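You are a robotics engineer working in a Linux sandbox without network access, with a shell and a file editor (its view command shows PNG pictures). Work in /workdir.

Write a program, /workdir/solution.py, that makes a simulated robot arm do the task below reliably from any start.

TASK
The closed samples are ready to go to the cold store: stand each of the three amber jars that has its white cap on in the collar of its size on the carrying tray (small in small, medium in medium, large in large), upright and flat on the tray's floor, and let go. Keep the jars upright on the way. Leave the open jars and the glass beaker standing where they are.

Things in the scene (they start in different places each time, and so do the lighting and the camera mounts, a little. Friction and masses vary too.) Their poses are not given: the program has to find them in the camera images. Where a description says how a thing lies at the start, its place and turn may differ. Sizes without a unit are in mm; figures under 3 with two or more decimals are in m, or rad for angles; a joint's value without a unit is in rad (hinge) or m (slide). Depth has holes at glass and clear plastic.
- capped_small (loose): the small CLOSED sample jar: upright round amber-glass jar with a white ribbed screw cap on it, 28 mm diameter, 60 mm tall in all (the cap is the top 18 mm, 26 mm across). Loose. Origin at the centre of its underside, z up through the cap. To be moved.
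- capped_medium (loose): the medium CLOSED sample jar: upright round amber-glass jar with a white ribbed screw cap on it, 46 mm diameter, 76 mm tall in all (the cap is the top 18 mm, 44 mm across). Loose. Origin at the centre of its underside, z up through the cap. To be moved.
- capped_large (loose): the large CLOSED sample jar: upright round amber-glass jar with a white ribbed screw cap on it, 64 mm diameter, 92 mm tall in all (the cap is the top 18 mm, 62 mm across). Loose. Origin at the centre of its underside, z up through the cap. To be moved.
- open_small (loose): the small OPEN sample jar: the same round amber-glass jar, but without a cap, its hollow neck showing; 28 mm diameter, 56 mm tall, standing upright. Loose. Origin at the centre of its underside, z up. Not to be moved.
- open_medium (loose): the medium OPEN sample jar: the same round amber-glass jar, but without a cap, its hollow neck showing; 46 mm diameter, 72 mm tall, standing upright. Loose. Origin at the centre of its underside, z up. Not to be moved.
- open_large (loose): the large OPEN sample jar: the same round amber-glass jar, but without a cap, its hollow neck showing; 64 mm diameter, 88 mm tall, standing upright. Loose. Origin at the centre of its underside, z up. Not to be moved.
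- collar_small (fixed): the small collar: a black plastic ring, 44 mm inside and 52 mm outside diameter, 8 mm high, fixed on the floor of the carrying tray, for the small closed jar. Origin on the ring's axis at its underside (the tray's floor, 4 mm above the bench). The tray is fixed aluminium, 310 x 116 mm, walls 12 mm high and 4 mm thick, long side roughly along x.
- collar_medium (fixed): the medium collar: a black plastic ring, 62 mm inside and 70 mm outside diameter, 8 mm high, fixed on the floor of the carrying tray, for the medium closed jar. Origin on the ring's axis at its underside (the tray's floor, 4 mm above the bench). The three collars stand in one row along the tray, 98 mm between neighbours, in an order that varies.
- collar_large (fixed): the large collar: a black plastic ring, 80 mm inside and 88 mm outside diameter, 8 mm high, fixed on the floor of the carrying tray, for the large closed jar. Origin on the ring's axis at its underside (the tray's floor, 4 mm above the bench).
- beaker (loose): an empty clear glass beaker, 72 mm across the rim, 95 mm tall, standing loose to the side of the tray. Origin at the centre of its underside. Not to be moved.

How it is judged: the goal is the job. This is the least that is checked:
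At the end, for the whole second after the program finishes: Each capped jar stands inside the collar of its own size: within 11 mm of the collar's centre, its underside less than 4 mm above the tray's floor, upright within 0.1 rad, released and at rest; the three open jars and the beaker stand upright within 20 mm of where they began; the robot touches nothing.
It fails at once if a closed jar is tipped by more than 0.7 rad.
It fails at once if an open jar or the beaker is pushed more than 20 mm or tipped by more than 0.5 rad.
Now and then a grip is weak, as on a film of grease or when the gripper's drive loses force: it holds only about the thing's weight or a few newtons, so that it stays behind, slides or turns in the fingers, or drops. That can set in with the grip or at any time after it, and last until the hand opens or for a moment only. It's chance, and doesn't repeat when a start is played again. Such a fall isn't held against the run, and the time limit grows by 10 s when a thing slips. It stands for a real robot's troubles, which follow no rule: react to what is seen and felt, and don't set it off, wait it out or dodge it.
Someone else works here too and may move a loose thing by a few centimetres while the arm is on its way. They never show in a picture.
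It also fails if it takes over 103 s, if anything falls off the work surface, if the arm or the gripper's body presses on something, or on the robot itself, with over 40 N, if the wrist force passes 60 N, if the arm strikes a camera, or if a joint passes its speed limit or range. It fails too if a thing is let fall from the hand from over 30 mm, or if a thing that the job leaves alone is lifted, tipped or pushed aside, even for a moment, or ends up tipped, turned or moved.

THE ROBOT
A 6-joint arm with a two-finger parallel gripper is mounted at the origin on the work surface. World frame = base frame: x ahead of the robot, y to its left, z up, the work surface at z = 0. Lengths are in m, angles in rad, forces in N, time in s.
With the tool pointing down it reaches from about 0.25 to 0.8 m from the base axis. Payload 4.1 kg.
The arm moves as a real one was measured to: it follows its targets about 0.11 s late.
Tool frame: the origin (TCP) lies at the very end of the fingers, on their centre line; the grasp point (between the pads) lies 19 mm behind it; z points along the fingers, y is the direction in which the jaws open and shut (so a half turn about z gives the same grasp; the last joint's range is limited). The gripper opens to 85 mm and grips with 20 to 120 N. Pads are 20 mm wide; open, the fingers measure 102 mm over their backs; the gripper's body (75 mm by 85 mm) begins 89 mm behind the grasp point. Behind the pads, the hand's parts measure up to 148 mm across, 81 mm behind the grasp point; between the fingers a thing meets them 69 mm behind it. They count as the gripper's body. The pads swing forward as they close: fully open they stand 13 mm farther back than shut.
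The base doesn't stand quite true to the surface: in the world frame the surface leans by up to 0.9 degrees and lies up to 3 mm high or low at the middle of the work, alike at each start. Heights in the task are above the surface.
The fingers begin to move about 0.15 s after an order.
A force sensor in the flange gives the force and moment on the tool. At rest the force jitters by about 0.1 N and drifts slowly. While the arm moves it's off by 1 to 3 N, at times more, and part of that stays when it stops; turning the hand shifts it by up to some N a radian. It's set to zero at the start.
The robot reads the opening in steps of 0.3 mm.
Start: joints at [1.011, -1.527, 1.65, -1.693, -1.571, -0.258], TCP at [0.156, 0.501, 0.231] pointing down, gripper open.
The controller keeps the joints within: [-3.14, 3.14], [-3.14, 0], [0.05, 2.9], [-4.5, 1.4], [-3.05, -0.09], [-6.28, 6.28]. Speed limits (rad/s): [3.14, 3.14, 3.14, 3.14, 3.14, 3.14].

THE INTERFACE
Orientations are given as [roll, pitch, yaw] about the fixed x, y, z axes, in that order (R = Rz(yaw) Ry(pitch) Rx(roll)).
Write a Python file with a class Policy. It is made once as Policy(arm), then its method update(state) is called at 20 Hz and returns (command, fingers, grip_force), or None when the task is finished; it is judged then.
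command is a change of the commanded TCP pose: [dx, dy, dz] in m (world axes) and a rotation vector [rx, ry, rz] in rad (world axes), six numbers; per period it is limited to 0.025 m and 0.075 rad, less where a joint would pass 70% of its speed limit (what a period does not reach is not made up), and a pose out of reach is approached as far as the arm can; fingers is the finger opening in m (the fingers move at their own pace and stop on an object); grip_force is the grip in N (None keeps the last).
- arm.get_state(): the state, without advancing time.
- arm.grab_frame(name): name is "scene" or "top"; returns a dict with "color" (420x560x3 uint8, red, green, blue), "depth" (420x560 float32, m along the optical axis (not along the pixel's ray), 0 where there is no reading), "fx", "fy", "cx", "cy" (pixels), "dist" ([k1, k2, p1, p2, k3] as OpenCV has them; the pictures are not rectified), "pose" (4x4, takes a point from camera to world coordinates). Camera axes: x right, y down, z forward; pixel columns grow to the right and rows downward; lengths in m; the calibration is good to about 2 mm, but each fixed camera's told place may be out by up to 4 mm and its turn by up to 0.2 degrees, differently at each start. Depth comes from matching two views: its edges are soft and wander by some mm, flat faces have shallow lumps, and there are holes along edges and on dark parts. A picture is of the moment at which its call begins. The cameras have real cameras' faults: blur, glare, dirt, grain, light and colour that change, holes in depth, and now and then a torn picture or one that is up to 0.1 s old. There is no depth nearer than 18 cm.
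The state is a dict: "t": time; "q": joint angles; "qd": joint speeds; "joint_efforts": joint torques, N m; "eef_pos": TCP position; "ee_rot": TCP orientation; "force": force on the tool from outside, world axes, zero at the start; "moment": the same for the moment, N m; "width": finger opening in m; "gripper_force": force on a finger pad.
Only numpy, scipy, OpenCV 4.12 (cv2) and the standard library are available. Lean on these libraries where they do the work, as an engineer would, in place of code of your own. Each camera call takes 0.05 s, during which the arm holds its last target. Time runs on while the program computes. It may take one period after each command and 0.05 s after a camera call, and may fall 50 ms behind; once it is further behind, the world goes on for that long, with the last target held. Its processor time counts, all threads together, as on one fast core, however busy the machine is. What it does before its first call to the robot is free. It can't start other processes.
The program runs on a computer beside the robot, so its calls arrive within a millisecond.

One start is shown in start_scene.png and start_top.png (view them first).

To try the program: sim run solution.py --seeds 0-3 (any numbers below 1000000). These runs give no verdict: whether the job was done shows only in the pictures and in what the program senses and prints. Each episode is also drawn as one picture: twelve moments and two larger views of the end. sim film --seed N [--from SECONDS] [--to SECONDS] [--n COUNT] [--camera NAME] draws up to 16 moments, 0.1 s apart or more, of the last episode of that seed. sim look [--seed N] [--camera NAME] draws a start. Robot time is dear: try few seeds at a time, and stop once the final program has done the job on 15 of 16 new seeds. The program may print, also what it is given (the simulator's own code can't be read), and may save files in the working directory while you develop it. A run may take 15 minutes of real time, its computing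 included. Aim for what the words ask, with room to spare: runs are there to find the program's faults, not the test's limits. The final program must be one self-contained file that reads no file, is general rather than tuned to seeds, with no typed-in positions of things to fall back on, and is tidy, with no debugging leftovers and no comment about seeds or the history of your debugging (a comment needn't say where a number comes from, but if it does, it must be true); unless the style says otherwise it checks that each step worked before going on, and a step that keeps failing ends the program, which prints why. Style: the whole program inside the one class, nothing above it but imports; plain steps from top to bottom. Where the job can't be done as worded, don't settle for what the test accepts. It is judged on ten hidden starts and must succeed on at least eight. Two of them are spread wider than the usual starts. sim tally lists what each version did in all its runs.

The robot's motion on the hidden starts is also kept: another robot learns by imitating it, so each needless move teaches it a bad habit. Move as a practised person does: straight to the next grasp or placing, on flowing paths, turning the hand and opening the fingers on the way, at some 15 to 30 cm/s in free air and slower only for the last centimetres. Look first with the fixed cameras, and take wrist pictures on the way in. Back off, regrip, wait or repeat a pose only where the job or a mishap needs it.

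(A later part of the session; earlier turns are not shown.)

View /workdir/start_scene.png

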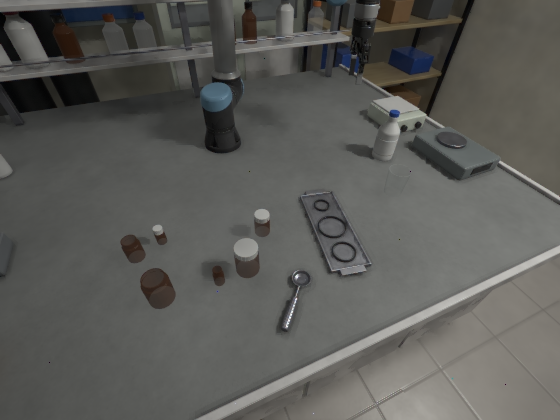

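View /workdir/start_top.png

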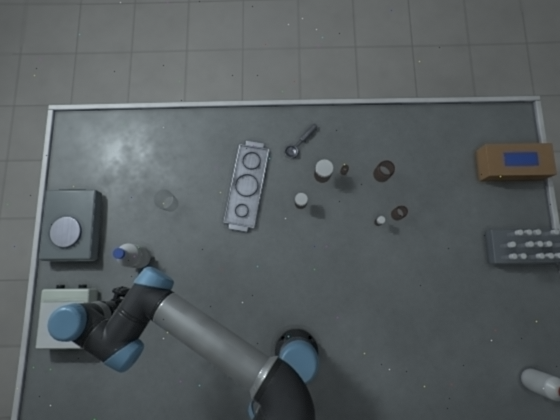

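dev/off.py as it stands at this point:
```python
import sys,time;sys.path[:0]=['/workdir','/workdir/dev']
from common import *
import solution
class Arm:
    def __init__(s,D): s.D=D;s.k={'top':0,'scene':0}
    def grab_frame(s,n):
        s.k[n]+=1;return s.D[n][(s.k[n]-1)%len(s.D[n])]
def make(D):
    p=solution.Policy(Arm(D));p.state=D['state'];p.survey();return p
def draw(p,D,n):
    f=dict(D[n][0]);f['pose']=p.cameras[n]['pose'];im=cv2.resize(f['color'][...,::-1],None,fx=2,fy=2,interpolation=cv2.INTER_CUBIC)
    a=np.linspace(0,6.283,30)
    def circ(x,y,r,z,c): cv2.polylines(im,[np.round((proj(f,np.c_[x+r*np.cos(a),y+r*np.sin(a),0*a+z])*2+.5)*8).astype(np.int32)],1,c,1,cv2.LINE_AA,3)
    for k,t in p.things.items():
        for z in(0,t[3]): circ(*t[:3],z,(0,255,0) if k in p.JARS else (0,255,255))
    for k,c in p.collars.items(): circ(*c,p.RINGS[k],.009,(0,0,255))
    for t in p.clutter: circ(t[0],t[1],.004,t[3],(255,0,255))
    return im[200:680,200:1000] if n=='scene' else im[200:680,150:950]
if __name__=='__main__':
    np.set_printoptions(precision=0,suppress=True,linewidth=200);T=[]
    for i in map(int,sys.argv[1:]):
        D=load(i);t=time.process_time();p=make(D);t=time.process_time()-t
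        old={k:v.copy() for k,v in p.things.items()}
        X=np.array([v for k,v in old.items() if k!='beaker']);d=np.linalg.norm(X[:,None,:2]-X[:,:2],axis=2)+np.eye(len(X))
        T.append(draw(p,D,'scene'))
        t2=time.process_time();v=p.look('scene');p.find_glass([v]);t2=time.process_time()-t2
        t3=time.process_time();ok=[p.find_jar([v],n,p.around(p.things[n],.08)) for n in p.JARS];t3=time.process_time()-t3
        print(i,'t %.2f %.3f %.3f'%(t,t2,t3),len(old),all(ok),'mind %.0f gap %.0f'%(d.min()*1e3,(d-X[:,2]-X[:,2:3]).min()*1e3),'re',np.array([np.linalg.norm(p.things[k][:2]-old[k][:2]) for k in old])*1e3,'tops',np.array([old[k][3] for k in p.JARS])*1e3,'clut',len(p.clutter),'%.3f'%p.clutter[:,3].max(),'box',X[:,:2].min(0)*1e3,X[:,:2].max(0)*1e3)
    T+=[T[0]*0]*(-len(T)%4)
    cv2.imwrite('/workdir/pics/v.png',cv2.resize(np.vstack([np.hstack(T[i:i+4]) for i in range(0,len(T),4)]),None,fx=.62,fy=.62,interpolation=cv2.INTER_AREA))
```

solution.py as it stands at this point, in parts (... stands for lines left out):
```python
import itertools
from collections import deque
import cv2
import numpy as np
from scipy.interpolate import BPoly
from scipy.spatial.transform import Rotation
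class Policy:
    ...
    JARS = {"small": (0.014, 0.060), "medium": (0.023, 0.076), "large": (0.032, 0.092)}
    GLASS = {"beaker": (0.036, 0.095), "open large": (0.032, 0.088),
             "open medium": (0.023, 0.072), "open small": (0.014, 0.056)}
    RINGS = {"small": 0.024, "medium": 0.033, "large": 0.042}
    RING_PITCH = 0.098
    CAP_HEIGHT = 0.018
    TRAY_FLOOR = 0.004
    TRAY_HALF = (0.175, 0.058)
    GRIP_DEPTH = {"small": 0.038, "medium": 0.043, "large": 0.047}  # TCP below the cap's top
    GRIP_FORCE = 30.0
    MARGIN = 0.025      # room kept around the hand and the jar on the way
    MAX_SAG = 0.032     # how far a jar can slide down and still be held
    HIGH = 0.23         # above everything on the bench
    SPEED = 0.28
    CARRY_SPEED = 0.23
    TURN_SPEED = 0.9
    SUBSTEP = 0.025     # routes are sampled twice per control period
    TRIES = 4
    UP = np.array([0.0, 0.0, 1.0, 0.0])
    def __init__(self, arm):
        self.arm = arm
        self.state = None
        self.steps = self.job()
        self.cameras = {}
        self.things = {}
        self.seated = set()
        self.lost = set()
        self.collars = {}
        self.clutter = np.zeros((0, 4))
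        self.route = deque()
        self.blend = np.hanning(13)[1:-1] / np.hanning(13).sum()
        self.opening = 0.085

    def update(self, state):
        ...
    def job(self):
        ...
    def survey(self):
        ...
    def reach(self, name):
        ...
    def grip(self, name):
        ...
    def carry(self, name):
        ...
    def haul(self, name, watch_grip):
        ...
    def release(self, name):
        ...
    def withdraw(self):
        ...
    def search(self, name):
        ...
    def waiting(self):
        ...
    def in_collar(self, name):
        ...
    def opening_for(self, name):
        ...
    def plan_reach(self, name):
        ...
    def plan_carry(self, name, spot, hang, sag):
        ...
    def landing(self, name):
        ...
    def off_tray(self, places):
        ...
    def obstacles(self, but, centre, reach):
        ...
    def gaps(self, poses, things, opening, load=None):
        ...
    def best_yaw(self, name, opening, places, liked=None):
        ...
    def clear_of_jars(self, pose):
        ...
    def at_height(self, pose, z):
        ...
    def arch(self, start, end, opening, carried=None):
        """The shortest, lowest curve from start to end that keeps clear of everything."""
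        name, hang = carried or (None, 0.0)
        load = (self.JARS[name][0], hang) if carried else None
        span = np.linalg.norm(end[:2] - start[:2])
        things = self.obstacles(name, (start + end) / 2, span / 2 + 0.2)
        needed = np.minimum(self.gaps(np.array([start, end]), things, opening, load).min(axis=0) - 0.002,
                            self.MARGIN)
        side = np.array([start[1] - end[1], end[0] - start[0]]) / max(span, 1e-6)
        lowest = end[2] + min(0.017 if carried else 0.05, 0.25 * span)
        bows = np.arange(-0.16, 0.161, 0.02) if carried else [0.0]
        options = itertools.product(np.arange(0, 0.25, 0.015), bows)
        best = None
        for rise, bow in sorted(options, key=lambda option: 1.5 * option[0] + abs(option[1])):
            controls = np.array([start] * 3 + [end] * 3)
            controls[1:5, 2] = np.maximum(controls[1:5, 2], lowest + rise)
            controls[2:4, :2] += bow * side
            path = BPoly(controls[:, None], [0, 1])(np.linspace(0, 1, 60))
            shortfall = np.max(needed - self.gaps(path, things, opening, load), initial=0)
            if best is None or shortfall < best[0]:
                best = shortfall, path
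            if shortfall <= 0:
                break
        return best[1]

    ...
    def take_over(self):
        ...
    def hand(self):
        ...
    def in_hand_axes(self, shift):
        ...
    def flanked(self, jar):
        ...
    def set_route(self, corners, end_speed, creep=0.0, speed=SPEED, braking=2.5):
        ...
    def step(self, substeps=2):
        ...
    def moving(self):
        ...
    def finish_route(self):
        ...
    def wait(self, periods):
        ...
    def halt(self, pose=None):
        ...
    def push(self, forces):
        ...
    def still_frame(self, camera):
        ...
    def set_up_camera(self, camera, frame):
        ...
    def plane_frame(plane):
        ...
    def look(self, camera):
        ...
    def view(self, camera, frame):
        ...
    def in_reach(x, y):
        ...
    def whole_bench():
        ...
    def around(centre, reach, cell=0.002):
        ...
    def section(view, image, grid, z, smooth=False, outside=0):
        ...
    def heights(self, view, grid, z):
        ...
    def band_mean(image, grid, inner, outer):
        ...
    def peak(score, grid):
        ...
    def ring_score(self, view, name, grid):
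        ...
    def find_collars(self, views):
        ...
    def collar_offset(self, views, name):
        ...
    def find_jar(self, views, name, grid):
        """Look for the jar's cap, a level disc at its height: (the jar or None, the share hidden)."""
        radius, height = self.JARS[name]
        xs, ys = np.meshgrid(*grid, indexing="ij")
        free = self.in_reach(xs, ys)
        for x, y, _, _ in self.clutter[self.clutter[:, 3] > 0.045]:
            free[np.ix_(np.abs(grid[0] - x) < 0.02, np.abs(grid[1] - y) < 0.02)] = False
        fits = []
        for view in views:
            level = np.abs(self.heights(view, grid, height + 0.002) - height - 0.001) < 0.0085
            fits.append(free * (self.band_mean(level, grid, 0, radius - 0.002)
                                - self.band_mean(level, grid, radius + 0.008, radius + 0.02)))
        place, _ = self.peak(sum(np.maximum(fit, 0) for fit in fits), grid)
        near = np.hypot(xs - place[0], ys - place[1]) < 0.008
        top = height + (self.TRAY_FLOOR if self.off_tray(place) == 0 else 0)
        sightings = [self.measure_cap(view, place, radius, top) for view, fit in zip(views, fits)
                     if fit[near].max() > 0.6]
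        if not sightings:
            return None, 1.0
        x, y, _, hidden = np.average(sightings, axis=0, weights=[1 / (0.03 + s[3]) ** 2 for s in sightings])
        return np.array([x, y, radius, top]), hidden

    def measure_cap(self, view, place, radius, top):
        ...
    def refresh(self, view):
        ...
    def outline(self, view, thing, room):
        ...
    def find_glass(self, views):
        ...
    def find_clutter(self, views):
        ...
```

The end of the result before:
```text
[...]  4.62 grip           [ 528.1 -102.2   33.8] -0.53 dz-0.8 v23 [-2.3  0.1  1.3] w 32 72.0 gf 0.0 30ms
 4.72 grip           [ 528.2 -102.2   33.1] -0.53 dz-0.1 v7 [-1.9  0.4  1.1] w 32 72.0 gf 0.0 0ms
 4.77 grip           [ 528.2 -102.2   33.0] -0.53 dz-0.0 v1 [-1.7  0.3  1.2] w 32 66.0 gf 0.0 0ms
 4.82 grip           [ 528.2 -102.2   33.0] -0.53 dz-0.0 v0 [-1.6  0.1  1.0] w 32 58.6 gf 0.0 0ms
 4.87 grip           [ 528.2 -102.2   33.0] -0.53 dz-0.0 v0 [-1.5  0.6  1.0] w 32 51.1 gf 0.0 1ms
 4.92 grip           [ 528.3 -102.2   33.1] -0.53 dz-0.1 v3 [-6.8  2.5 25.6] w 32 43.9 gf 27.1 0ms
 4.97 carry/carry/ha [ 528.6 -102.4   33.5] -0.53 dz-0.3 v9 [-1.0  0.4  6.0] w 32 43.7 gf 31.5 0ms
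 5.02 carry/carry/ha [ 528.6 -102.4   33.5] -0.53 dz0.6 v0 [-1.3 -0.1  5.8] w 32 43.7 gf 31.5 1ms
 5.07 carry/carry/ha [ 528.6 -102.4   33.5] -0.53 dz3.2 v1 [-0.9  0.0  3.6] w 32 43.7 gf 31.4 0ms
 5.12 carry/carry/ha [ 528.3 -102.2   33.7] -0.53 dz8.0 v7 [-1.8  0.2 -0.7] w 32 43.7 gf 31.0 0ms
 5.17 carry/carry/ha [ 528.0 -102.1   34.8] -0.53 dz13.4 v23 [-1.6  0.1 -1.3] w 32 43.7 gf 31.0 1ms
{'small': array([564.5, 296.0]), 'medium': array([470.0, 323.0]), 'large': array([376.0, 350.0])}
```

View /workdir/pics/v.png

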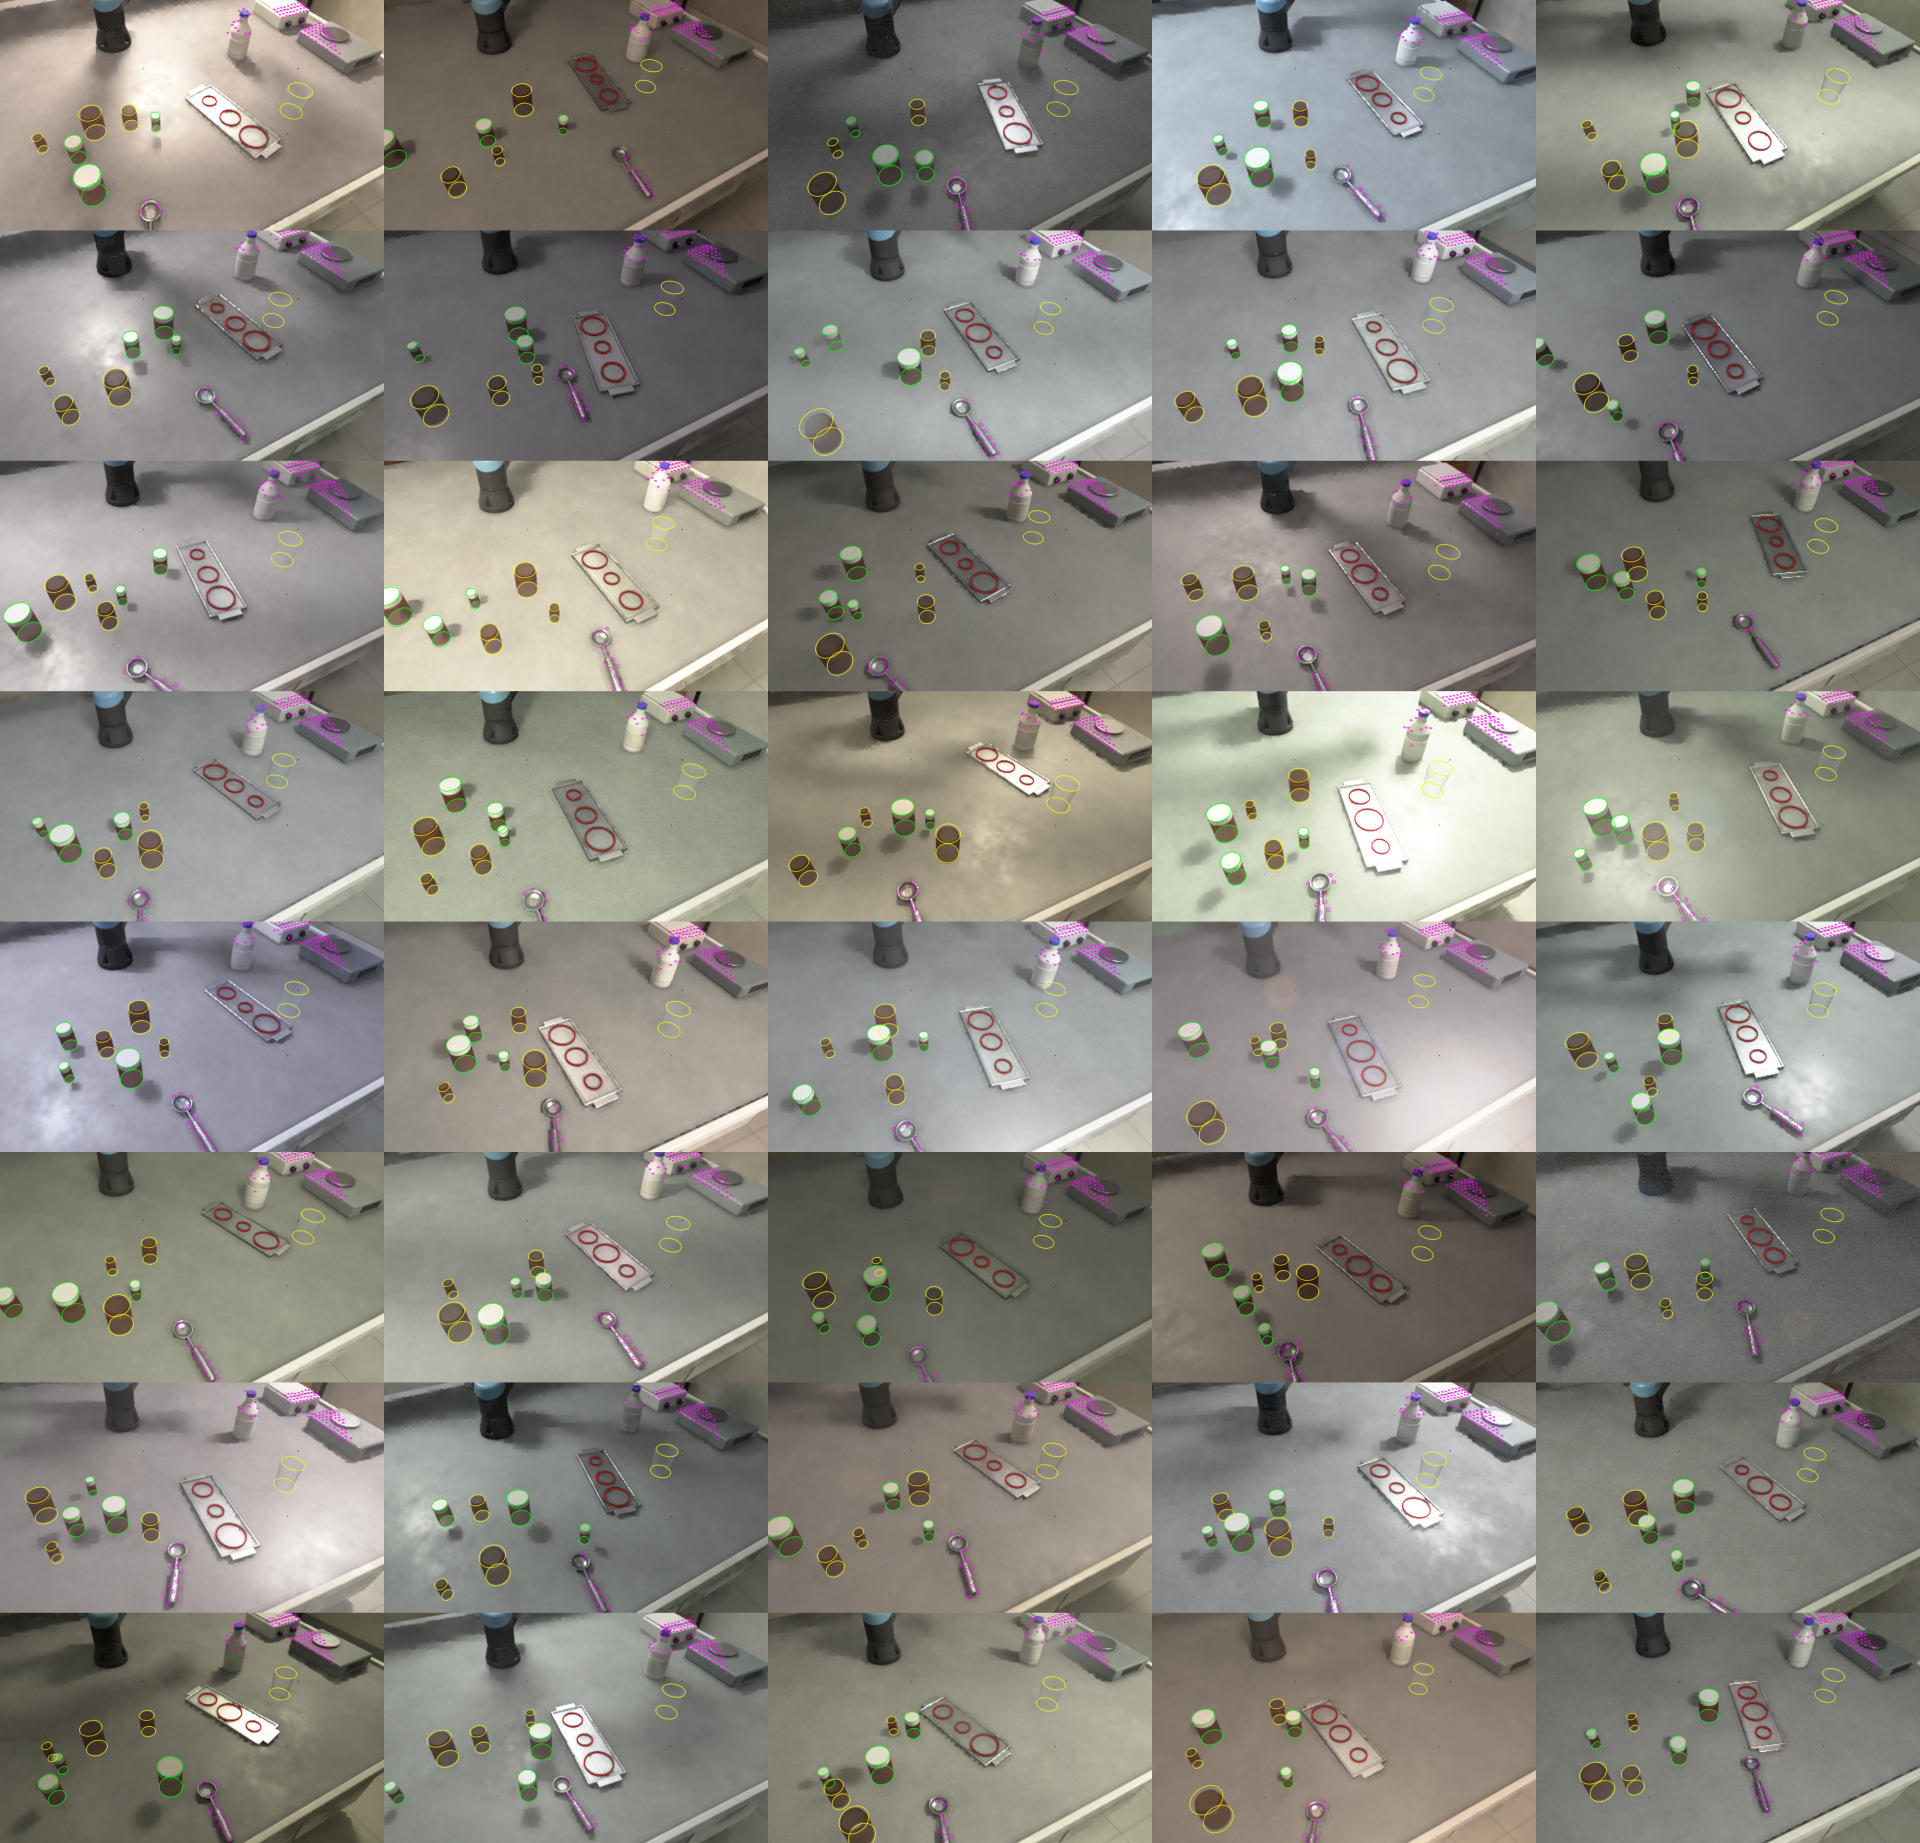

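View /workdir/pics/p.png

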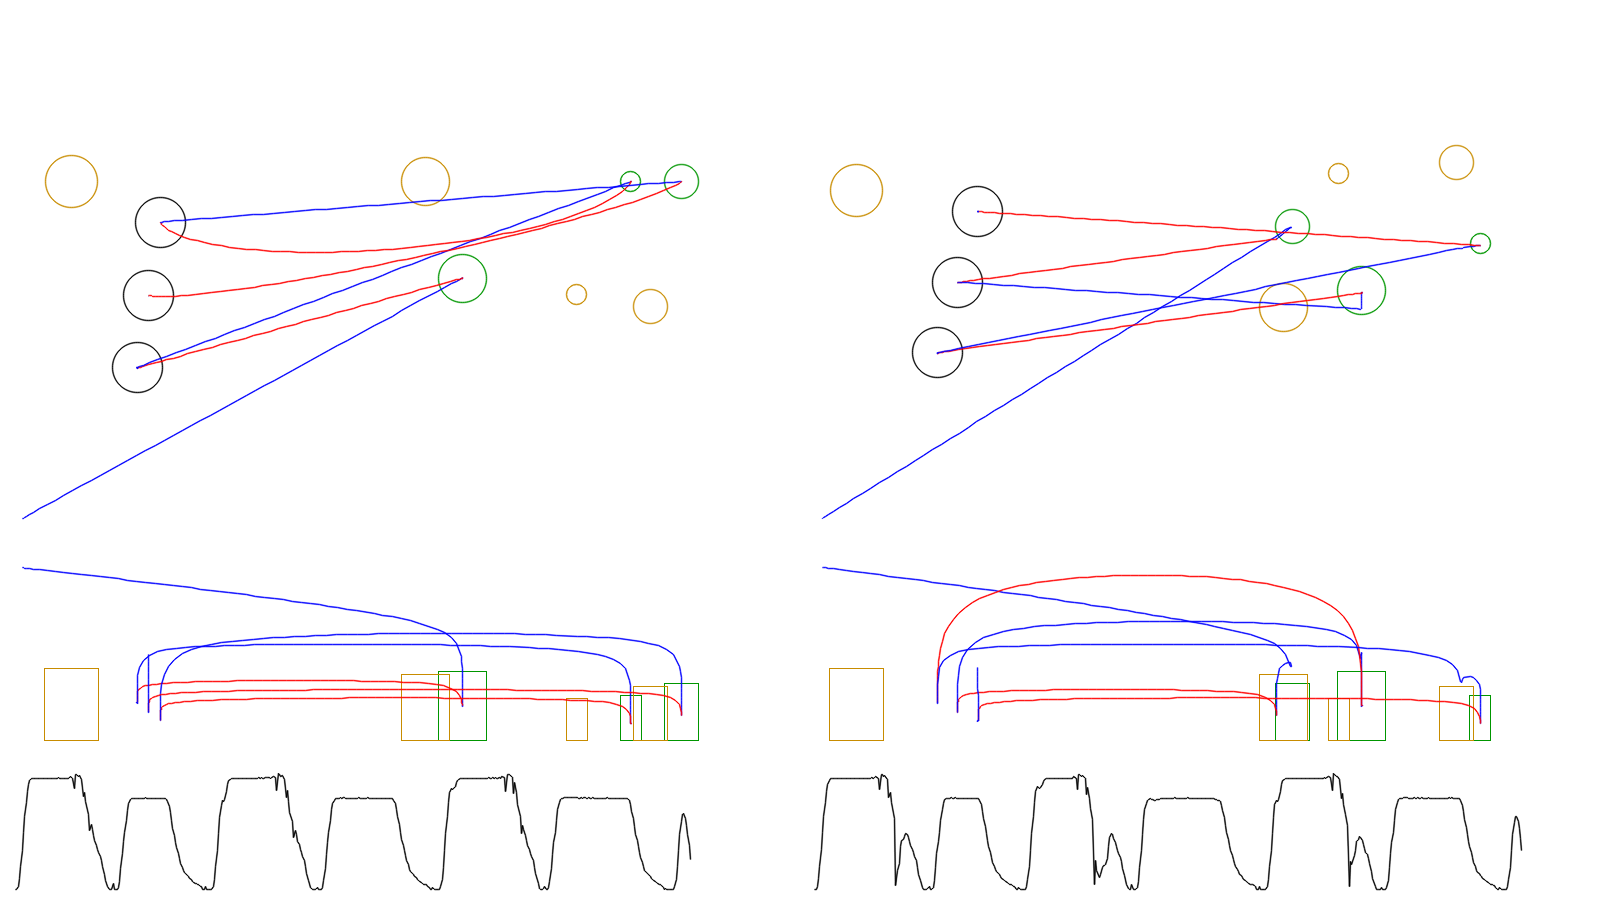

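```bash
cd /workdir; cat > dev/m2.py <<'E'
import sys;sys.path[:0]=['/workdir','/workdir/dev']
from off import *
np.set_printoptions(precision=2,suppress=True,linewidth=220)
R={}
for i in range(56):
    D=load(i);p=make(D);p.arm=Arm(D);V=[p.view(n,p.still_frame(n)) for n in('top','scene')];g=p.whole_bench()
    for k,(r,H) in p.JARS.items():
      for var in('base','low','glass','both'):
        S=[]
        for v in V:
            h=p.heights(v,g,H+.002);l=abs(h-H-.001)<.0085
            ring=l if var in('base','glass') else (h>.03)&(h<H+.012)
            S.append(np.maximum(p.band_mean(l,g,0,r-.002)-p.band_mean(ring,g,r+.008,r+.02),0))
        s=sum(S)
        if var in('glass','both'): s=s+.6*p.band_mean(np.isnan(p.heights(V[1],g,.012)),g,0,r)
        s=s*p.in_reach(*np.meshgrid(*g,indexing='ij'));d=np.hypot(g[0][:,None]-p.things[k][0],g[1]-p.things[k][1])
        w,f=p.peak(s*(d>.04),g);R.setdefault((k,var),[]).append((s[d<.01].max(),f,s[d<.01].max()-f,*w,S[0][d<.01].max(),S[1][d<.01].max()))
for k,r in R.items():
    r=np.array(r);print(k,'true min %.2f false max %.2f margin min %.2f'%(r[:,0].min(),r[:,1].max(),r[:,2].min()),r[np.argsort(r[:,2])[:3],3:5].ravel(),'per view min',r[:,5:].min(0),np.percentile(r[:,5:],10,axis=0))
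E
OMP_NUM_THREADS=1 python3 dev/m2.py
```

```text
('small', 'base') true min 1.21 false max 1.36 margin min 0.05 [0.2  0.72 0.2  0.72 0.21 0.72] per view min [0.56 0.82] [0.65 0.88]
('small', 'low') true min 1.16 false max 0.91 margin min 0.37 [0.2  0.72 0.35 0.43 0.34 0.74] per view min [0.56 0.81] [0.65 0.88]
('small', 'glass') true min 1.81 false max 1.43 margin min 0.47 [ 0.2   0.72  0.43  0.49  0.54 -0.04] per view min [0.56 0.82] [0.65 0.88]
('small', 'both') true min 1.76 false max 1.29 margin min 0.64 [ 0.54 -0.04  0.53 -0.28  0.5  -0.08] per view min [0.56 0.81] [0.65 0.88]
('medium', 'base') true min 1.32 false max 1.28 margin min 0.16 [0.4 0.8 0.4 0.8 0.4 0.8] per view min [0.75 0.68] [0.81 0.94]
('medium', 'low') true min 1.30 false max 0.59 margin min 0.88 [0.19 0.78 0.19 0.79 0.19 0.8 ] per view min [0.75 0.68] [0.81 0.92]
('medium', 'glass') true min 1.91 false max 1.28 margin min 0.75 [0.4  0.8  0.4  0.79 0.4  0.8 ] per view min [0.75 0.68] [0.81 0.94]
('medium', 'both') true min 1.89 false max 0.97 margin min 1.04 [ 0.48 -0.3   0.56 -0.17  0.36 -0.4 ] per view min [0.75 0.68] [0.81 0.92]
('large', 'base') true min 1.68 false max 0.69 margin min 1.05 [0.34 0.46 0.34 0.4  0.37 0.5 ] per view min [0.8  0.95] [0.85 0.96]
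('large', 'low') true min 1.66 false max 0.30 margin min 1.37 [0.33 0.4  0.34 0.47 0.4  0.5 ] per view min [0.8 0.9] [0.85 0.95]
('large', 'glass') true min 2.18 false max 0.84 margin min 1.49 [ 0.3  -0.76  0.37 -0.8   0.33  0.5 ] per view min [0.8  0.95] [0.85 0.96]
('large', 'both') true min 2.17 false max 0.60 margin min 1.57 [ 0.15 -0.8   0.15 -0.8   0.2  -0.8 ] per view min [0.8 0.9] [0.85 0.95]
```

```bash
cd /workdir; python3 - <<'E'
s=open('solution.py').read()
def rep(a,b,n=1):
    global s
    assert s.count(a)==n,(s.count(a),a)
    s=s.replace(a,b)
a=s.index("        fits = []\n");b=s.index("        near = np.hypot(xs - place[0]")
s=s[:a]+'''        fits, score = [], 0
        for view in views:
            heights = self.heights(view, grid, height + 0.002)
            level = np.abs(heights - height - 0.001) < 0.0085
            raised = (heights > 0.03) & (heights < height + 0.012)
            glass = np.isnan(self.heights(view, grid, 0.012))
            fits.append(free * (self.band_mean(level, grid, 0, radius - 0.002)
                                - self.band_mean(raised, grid, radius + 0.008, radius + 0.02)))
            score = score + fits[-1] * (1 + self.band_mean(glass, grid, 0, radius)) * (fits[-1] > 0)
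        place, _ = self.peak(score, grid)
'''+s[b:]
rep("Look for the jar's cap, a level disc at its height: (the jar or None, the share hidden).","Look for a free level disc at the cap's height, over glass: (jar or None, share hidden).")
rep("if fit[near].max() > 0.6]","if fit[near].max() > 0.55]")
a=s.index("        bows = np.arange");b=s.index("            shortfall = np.max(")
s=s[:a]+'''        # The two middle control points may go sideways, to bow around what a carried jar would hit.
        bows = [(0.0, 0.0)]
        if carried:
            bows += [(sign * bow * first, sign * bow * second) for bow in np.arange(0.025, 0.18, 0.025)
                     for sign in (1, -1) for first, second in ((1, 1), (1.8, 0), (0, 1.8))]
        options = [(rise, bow) for rise in np.arange(0, 0.22, 0.015) for bow in bows if rise < 0.04 or not any(bow)]
        best = None
        for rise, bow in sorted(options, key=lambda o: 2 * o[0] + np.linalg.norm(o[1]) / np.sqrt(2)):
            controls = np.array([start] * 3 + [end] * 3)
            controls[:, 2] = np.maximum(controls[:, 2], lowest + rise - np.array([0.05, 0, 0, 0, 0, 0.05]))
            controls[2:4, :2] += np.outer(bow, side)
            path = self.bezier @ controls
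'''+s[b:]
rep('''        self.opening = 0.085
''','''        self.bezier = BPoly(np.eye(6)[:, None], [0, 1])(np.linspace(0, 1, 60))
        self.opening = 0.085
''')
open('solution.py','w').write(s)
E
sed -i 's/p.survey();return p/p.survey();p.take_over();return p/' dev/off.py; sed -i 's/ or .16598886. in nm/ or "16598886" in nm or "17398" in nm or "17459" in nm/' dev/ev.py; OMP_NUM_THREADS=1 python3 dev/ev.py | cut -c1-250
cat > dev/kin.py <<'E'
import sys;sys.path[:0]=['/workdir','/workdir/dev']
from off import *
np.set_printoptions(precision=0,suppress=True,linewidth=220)
rng=np.random.default_rng(0)
def run(p):
    out=[];act=p.sent.copy()
    def follow(name,op,load):
        nonlocal act
        P=[]
        while p.moving(): p.step();act=act+.4*(p.sent-act);P.append(act.copy())
        P=np.array(P);return p.gaps(P,p.obstacles(name,P[0],2),op,load).min(),P
    left=list(p.JARS)
    while left:
        n=min(left,key=lambda n:np.linalg.norm(p.things[n][:2]-p.lead[:2]));left.remove(n)
        t=time.process_time();p.plan_reach(n);t1=time.process_time()-t;p.opening=p.opening_for(n);y0=p.lead[3]
        g1,P1=follow(n,p.opening,None);hang=p.lead[2];a=p.lead.copy()
        t=time.process_time();p.plan_carry(n,np.array([*p.collars[n],.004]),hang,0);t2=time.process_time()-t
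        g2,P=follow(n,2*p.JARS[n][0],(p.JARS[n][0],hang));p.things[n]=np.array([*p.collars[n],p.JARS[n][0],p.JARS[n][1]+.004])
        d=P[-1,:2]-P[0,:2];d/=np.linalg.norm(d);side=abs((P[:,:2]-P[0,:2])@[-d[1],d[0]]).max()
        ov=p.off_tray(P[:,:2])<p.JARS[n][0];ov&=np.linalg.norm(P[:,:2]-p.collars[n],axis=1)>.004
        out.append([g1*1e3,g2*1e3,(P[:,2].max()-hang)*1e3,side*1e3,(P[ov,2].min()-hang)*1e3,t1*1e3,t2*1e3,np.degrees(abs(P[-1,3]-a[3])),p.gaps(P[-1:],p.obstacles(n,P[-1],1),p.opening).min()*1e3])
    return out
for mode in('real','tight'):
    R=[]
    for i in range(56):
        p=make(load(i))
        if mode=='tight':
            done=[]
            for k in [k for k in p.things if k!='beaker']:
                while 1:
                    q=np.array([rng.uniform(.35,.68),rng.uniform(-.3,.05)]);r=p.things[k][2]
                    if p.off_tray(q)>r+.02 and all(np.linalg.norm(q-t[:2])>r+t[2]+.024 for t in done) and (np.linalg.norm(p.clutter[:,:2]-q,axis=1)>r+.03).all(): break
                p.things[k]=np.array([*q,*p.things[k][2:]]);done.append(p.things[k])
        R+=run(p)
    R=np.array(R);print(mode,'gap reach, gap carry, height, side, over tray, ms, ms, turn, gap at release');print(np.percentile(R,[0,5,50,80,90,95,100],axis=0),'hops',(R[:,2]>75).mean())
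E
OMP_NUM_THREADS=1 python3 dev/kin.py
```

```text
solution ('top', 'small') [0.5 0. ] [1.2 1.5] [5.5 4. ]
solution ('top', 'medium') [-0.5  0. ] [1.2 1.1] [4. 2.]
solution ('top', 'large') [-0.2  0. ] [0.9 1.1] [2.5 3. ]
solution ('scene', 'small') [0. 0.] [0.8 0.8] [2. 2.]
solution ('scene', 'medium') [-0.5 -1. ] [0.8 0.5] [2. 2.]
solution ('scene', 'large') [-0.5 -1. ] [0.8 0.6] [3. 2.]
near 93 pct [2.  4.  8.5 9.2] worst [(9.2, 0.01), (8.5, 0.0), (7.8, 0.0), (7.1, 0.03), (7.0, 0.03), (5.1, 0.0), (5.0, 0.01), (4.5, 0.0), (4.1, 0.0), (4.1, 0.0)]
far 581 pct [ 2.   3.2  5.1 18.4] worst [(18.4, 0.0), (18.4, 0.0), (17.5, 0.0), (5.1, 0.0), (5.1, 0.0), (5.1, 0.28), (5.1, 0.0), (4.5, 0.0), (4.5, 0.0), (4.5, 0.0)]
miss 22 ms 3.732484396551689
real gap reach, gap carry, height, side, over tray, ms, ms, turn, gap at release
[[-32.  20.  33.   0.  21.   1.   1.   0.  23.]
 [-32.  22.  33.   0.  22.   1.   1.   0.  28.]
 [-14.  29.  34.   0.  24.   1.   1.   0.  63.]
 [ 34.  40.  34.  31.  25.   1.   5.   0. 122.]
 [ 57.  50. 107.  61.  71.   1.   7.   0. 148.]
 [ 72.  68. 122.  62.  80.   1.   8.   0. 171.]
 [ 97. 143. 137. 109.  96.   2.  12.   0. 245.]] hops 0.15476190476190477
tight gap reach, gap carry, height, side, over tray, ms, ms, turn, gap at release
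[[-32.  14.  33.   0.  20.   1.   1.   0.  21.]
 [-32.  20.  33.   0.  22.   1.   1.   0.  27.]
 [-14.  30.  34.   0.  24.   1.   1.   0.  61.]
 [ 31.  43.  34.  15.  25.   1.   5.   0. 108.]
 [ 51.  61. 107.  46.  69.   1.   7.   0. 137.]
 [ 62.  72. 122.  62.  78.   1.   9.   0. 155.]
 [ 96. 122. 137. 109.  98.   2.  12.  30. 202.]] hops 0.1488095238095238
```

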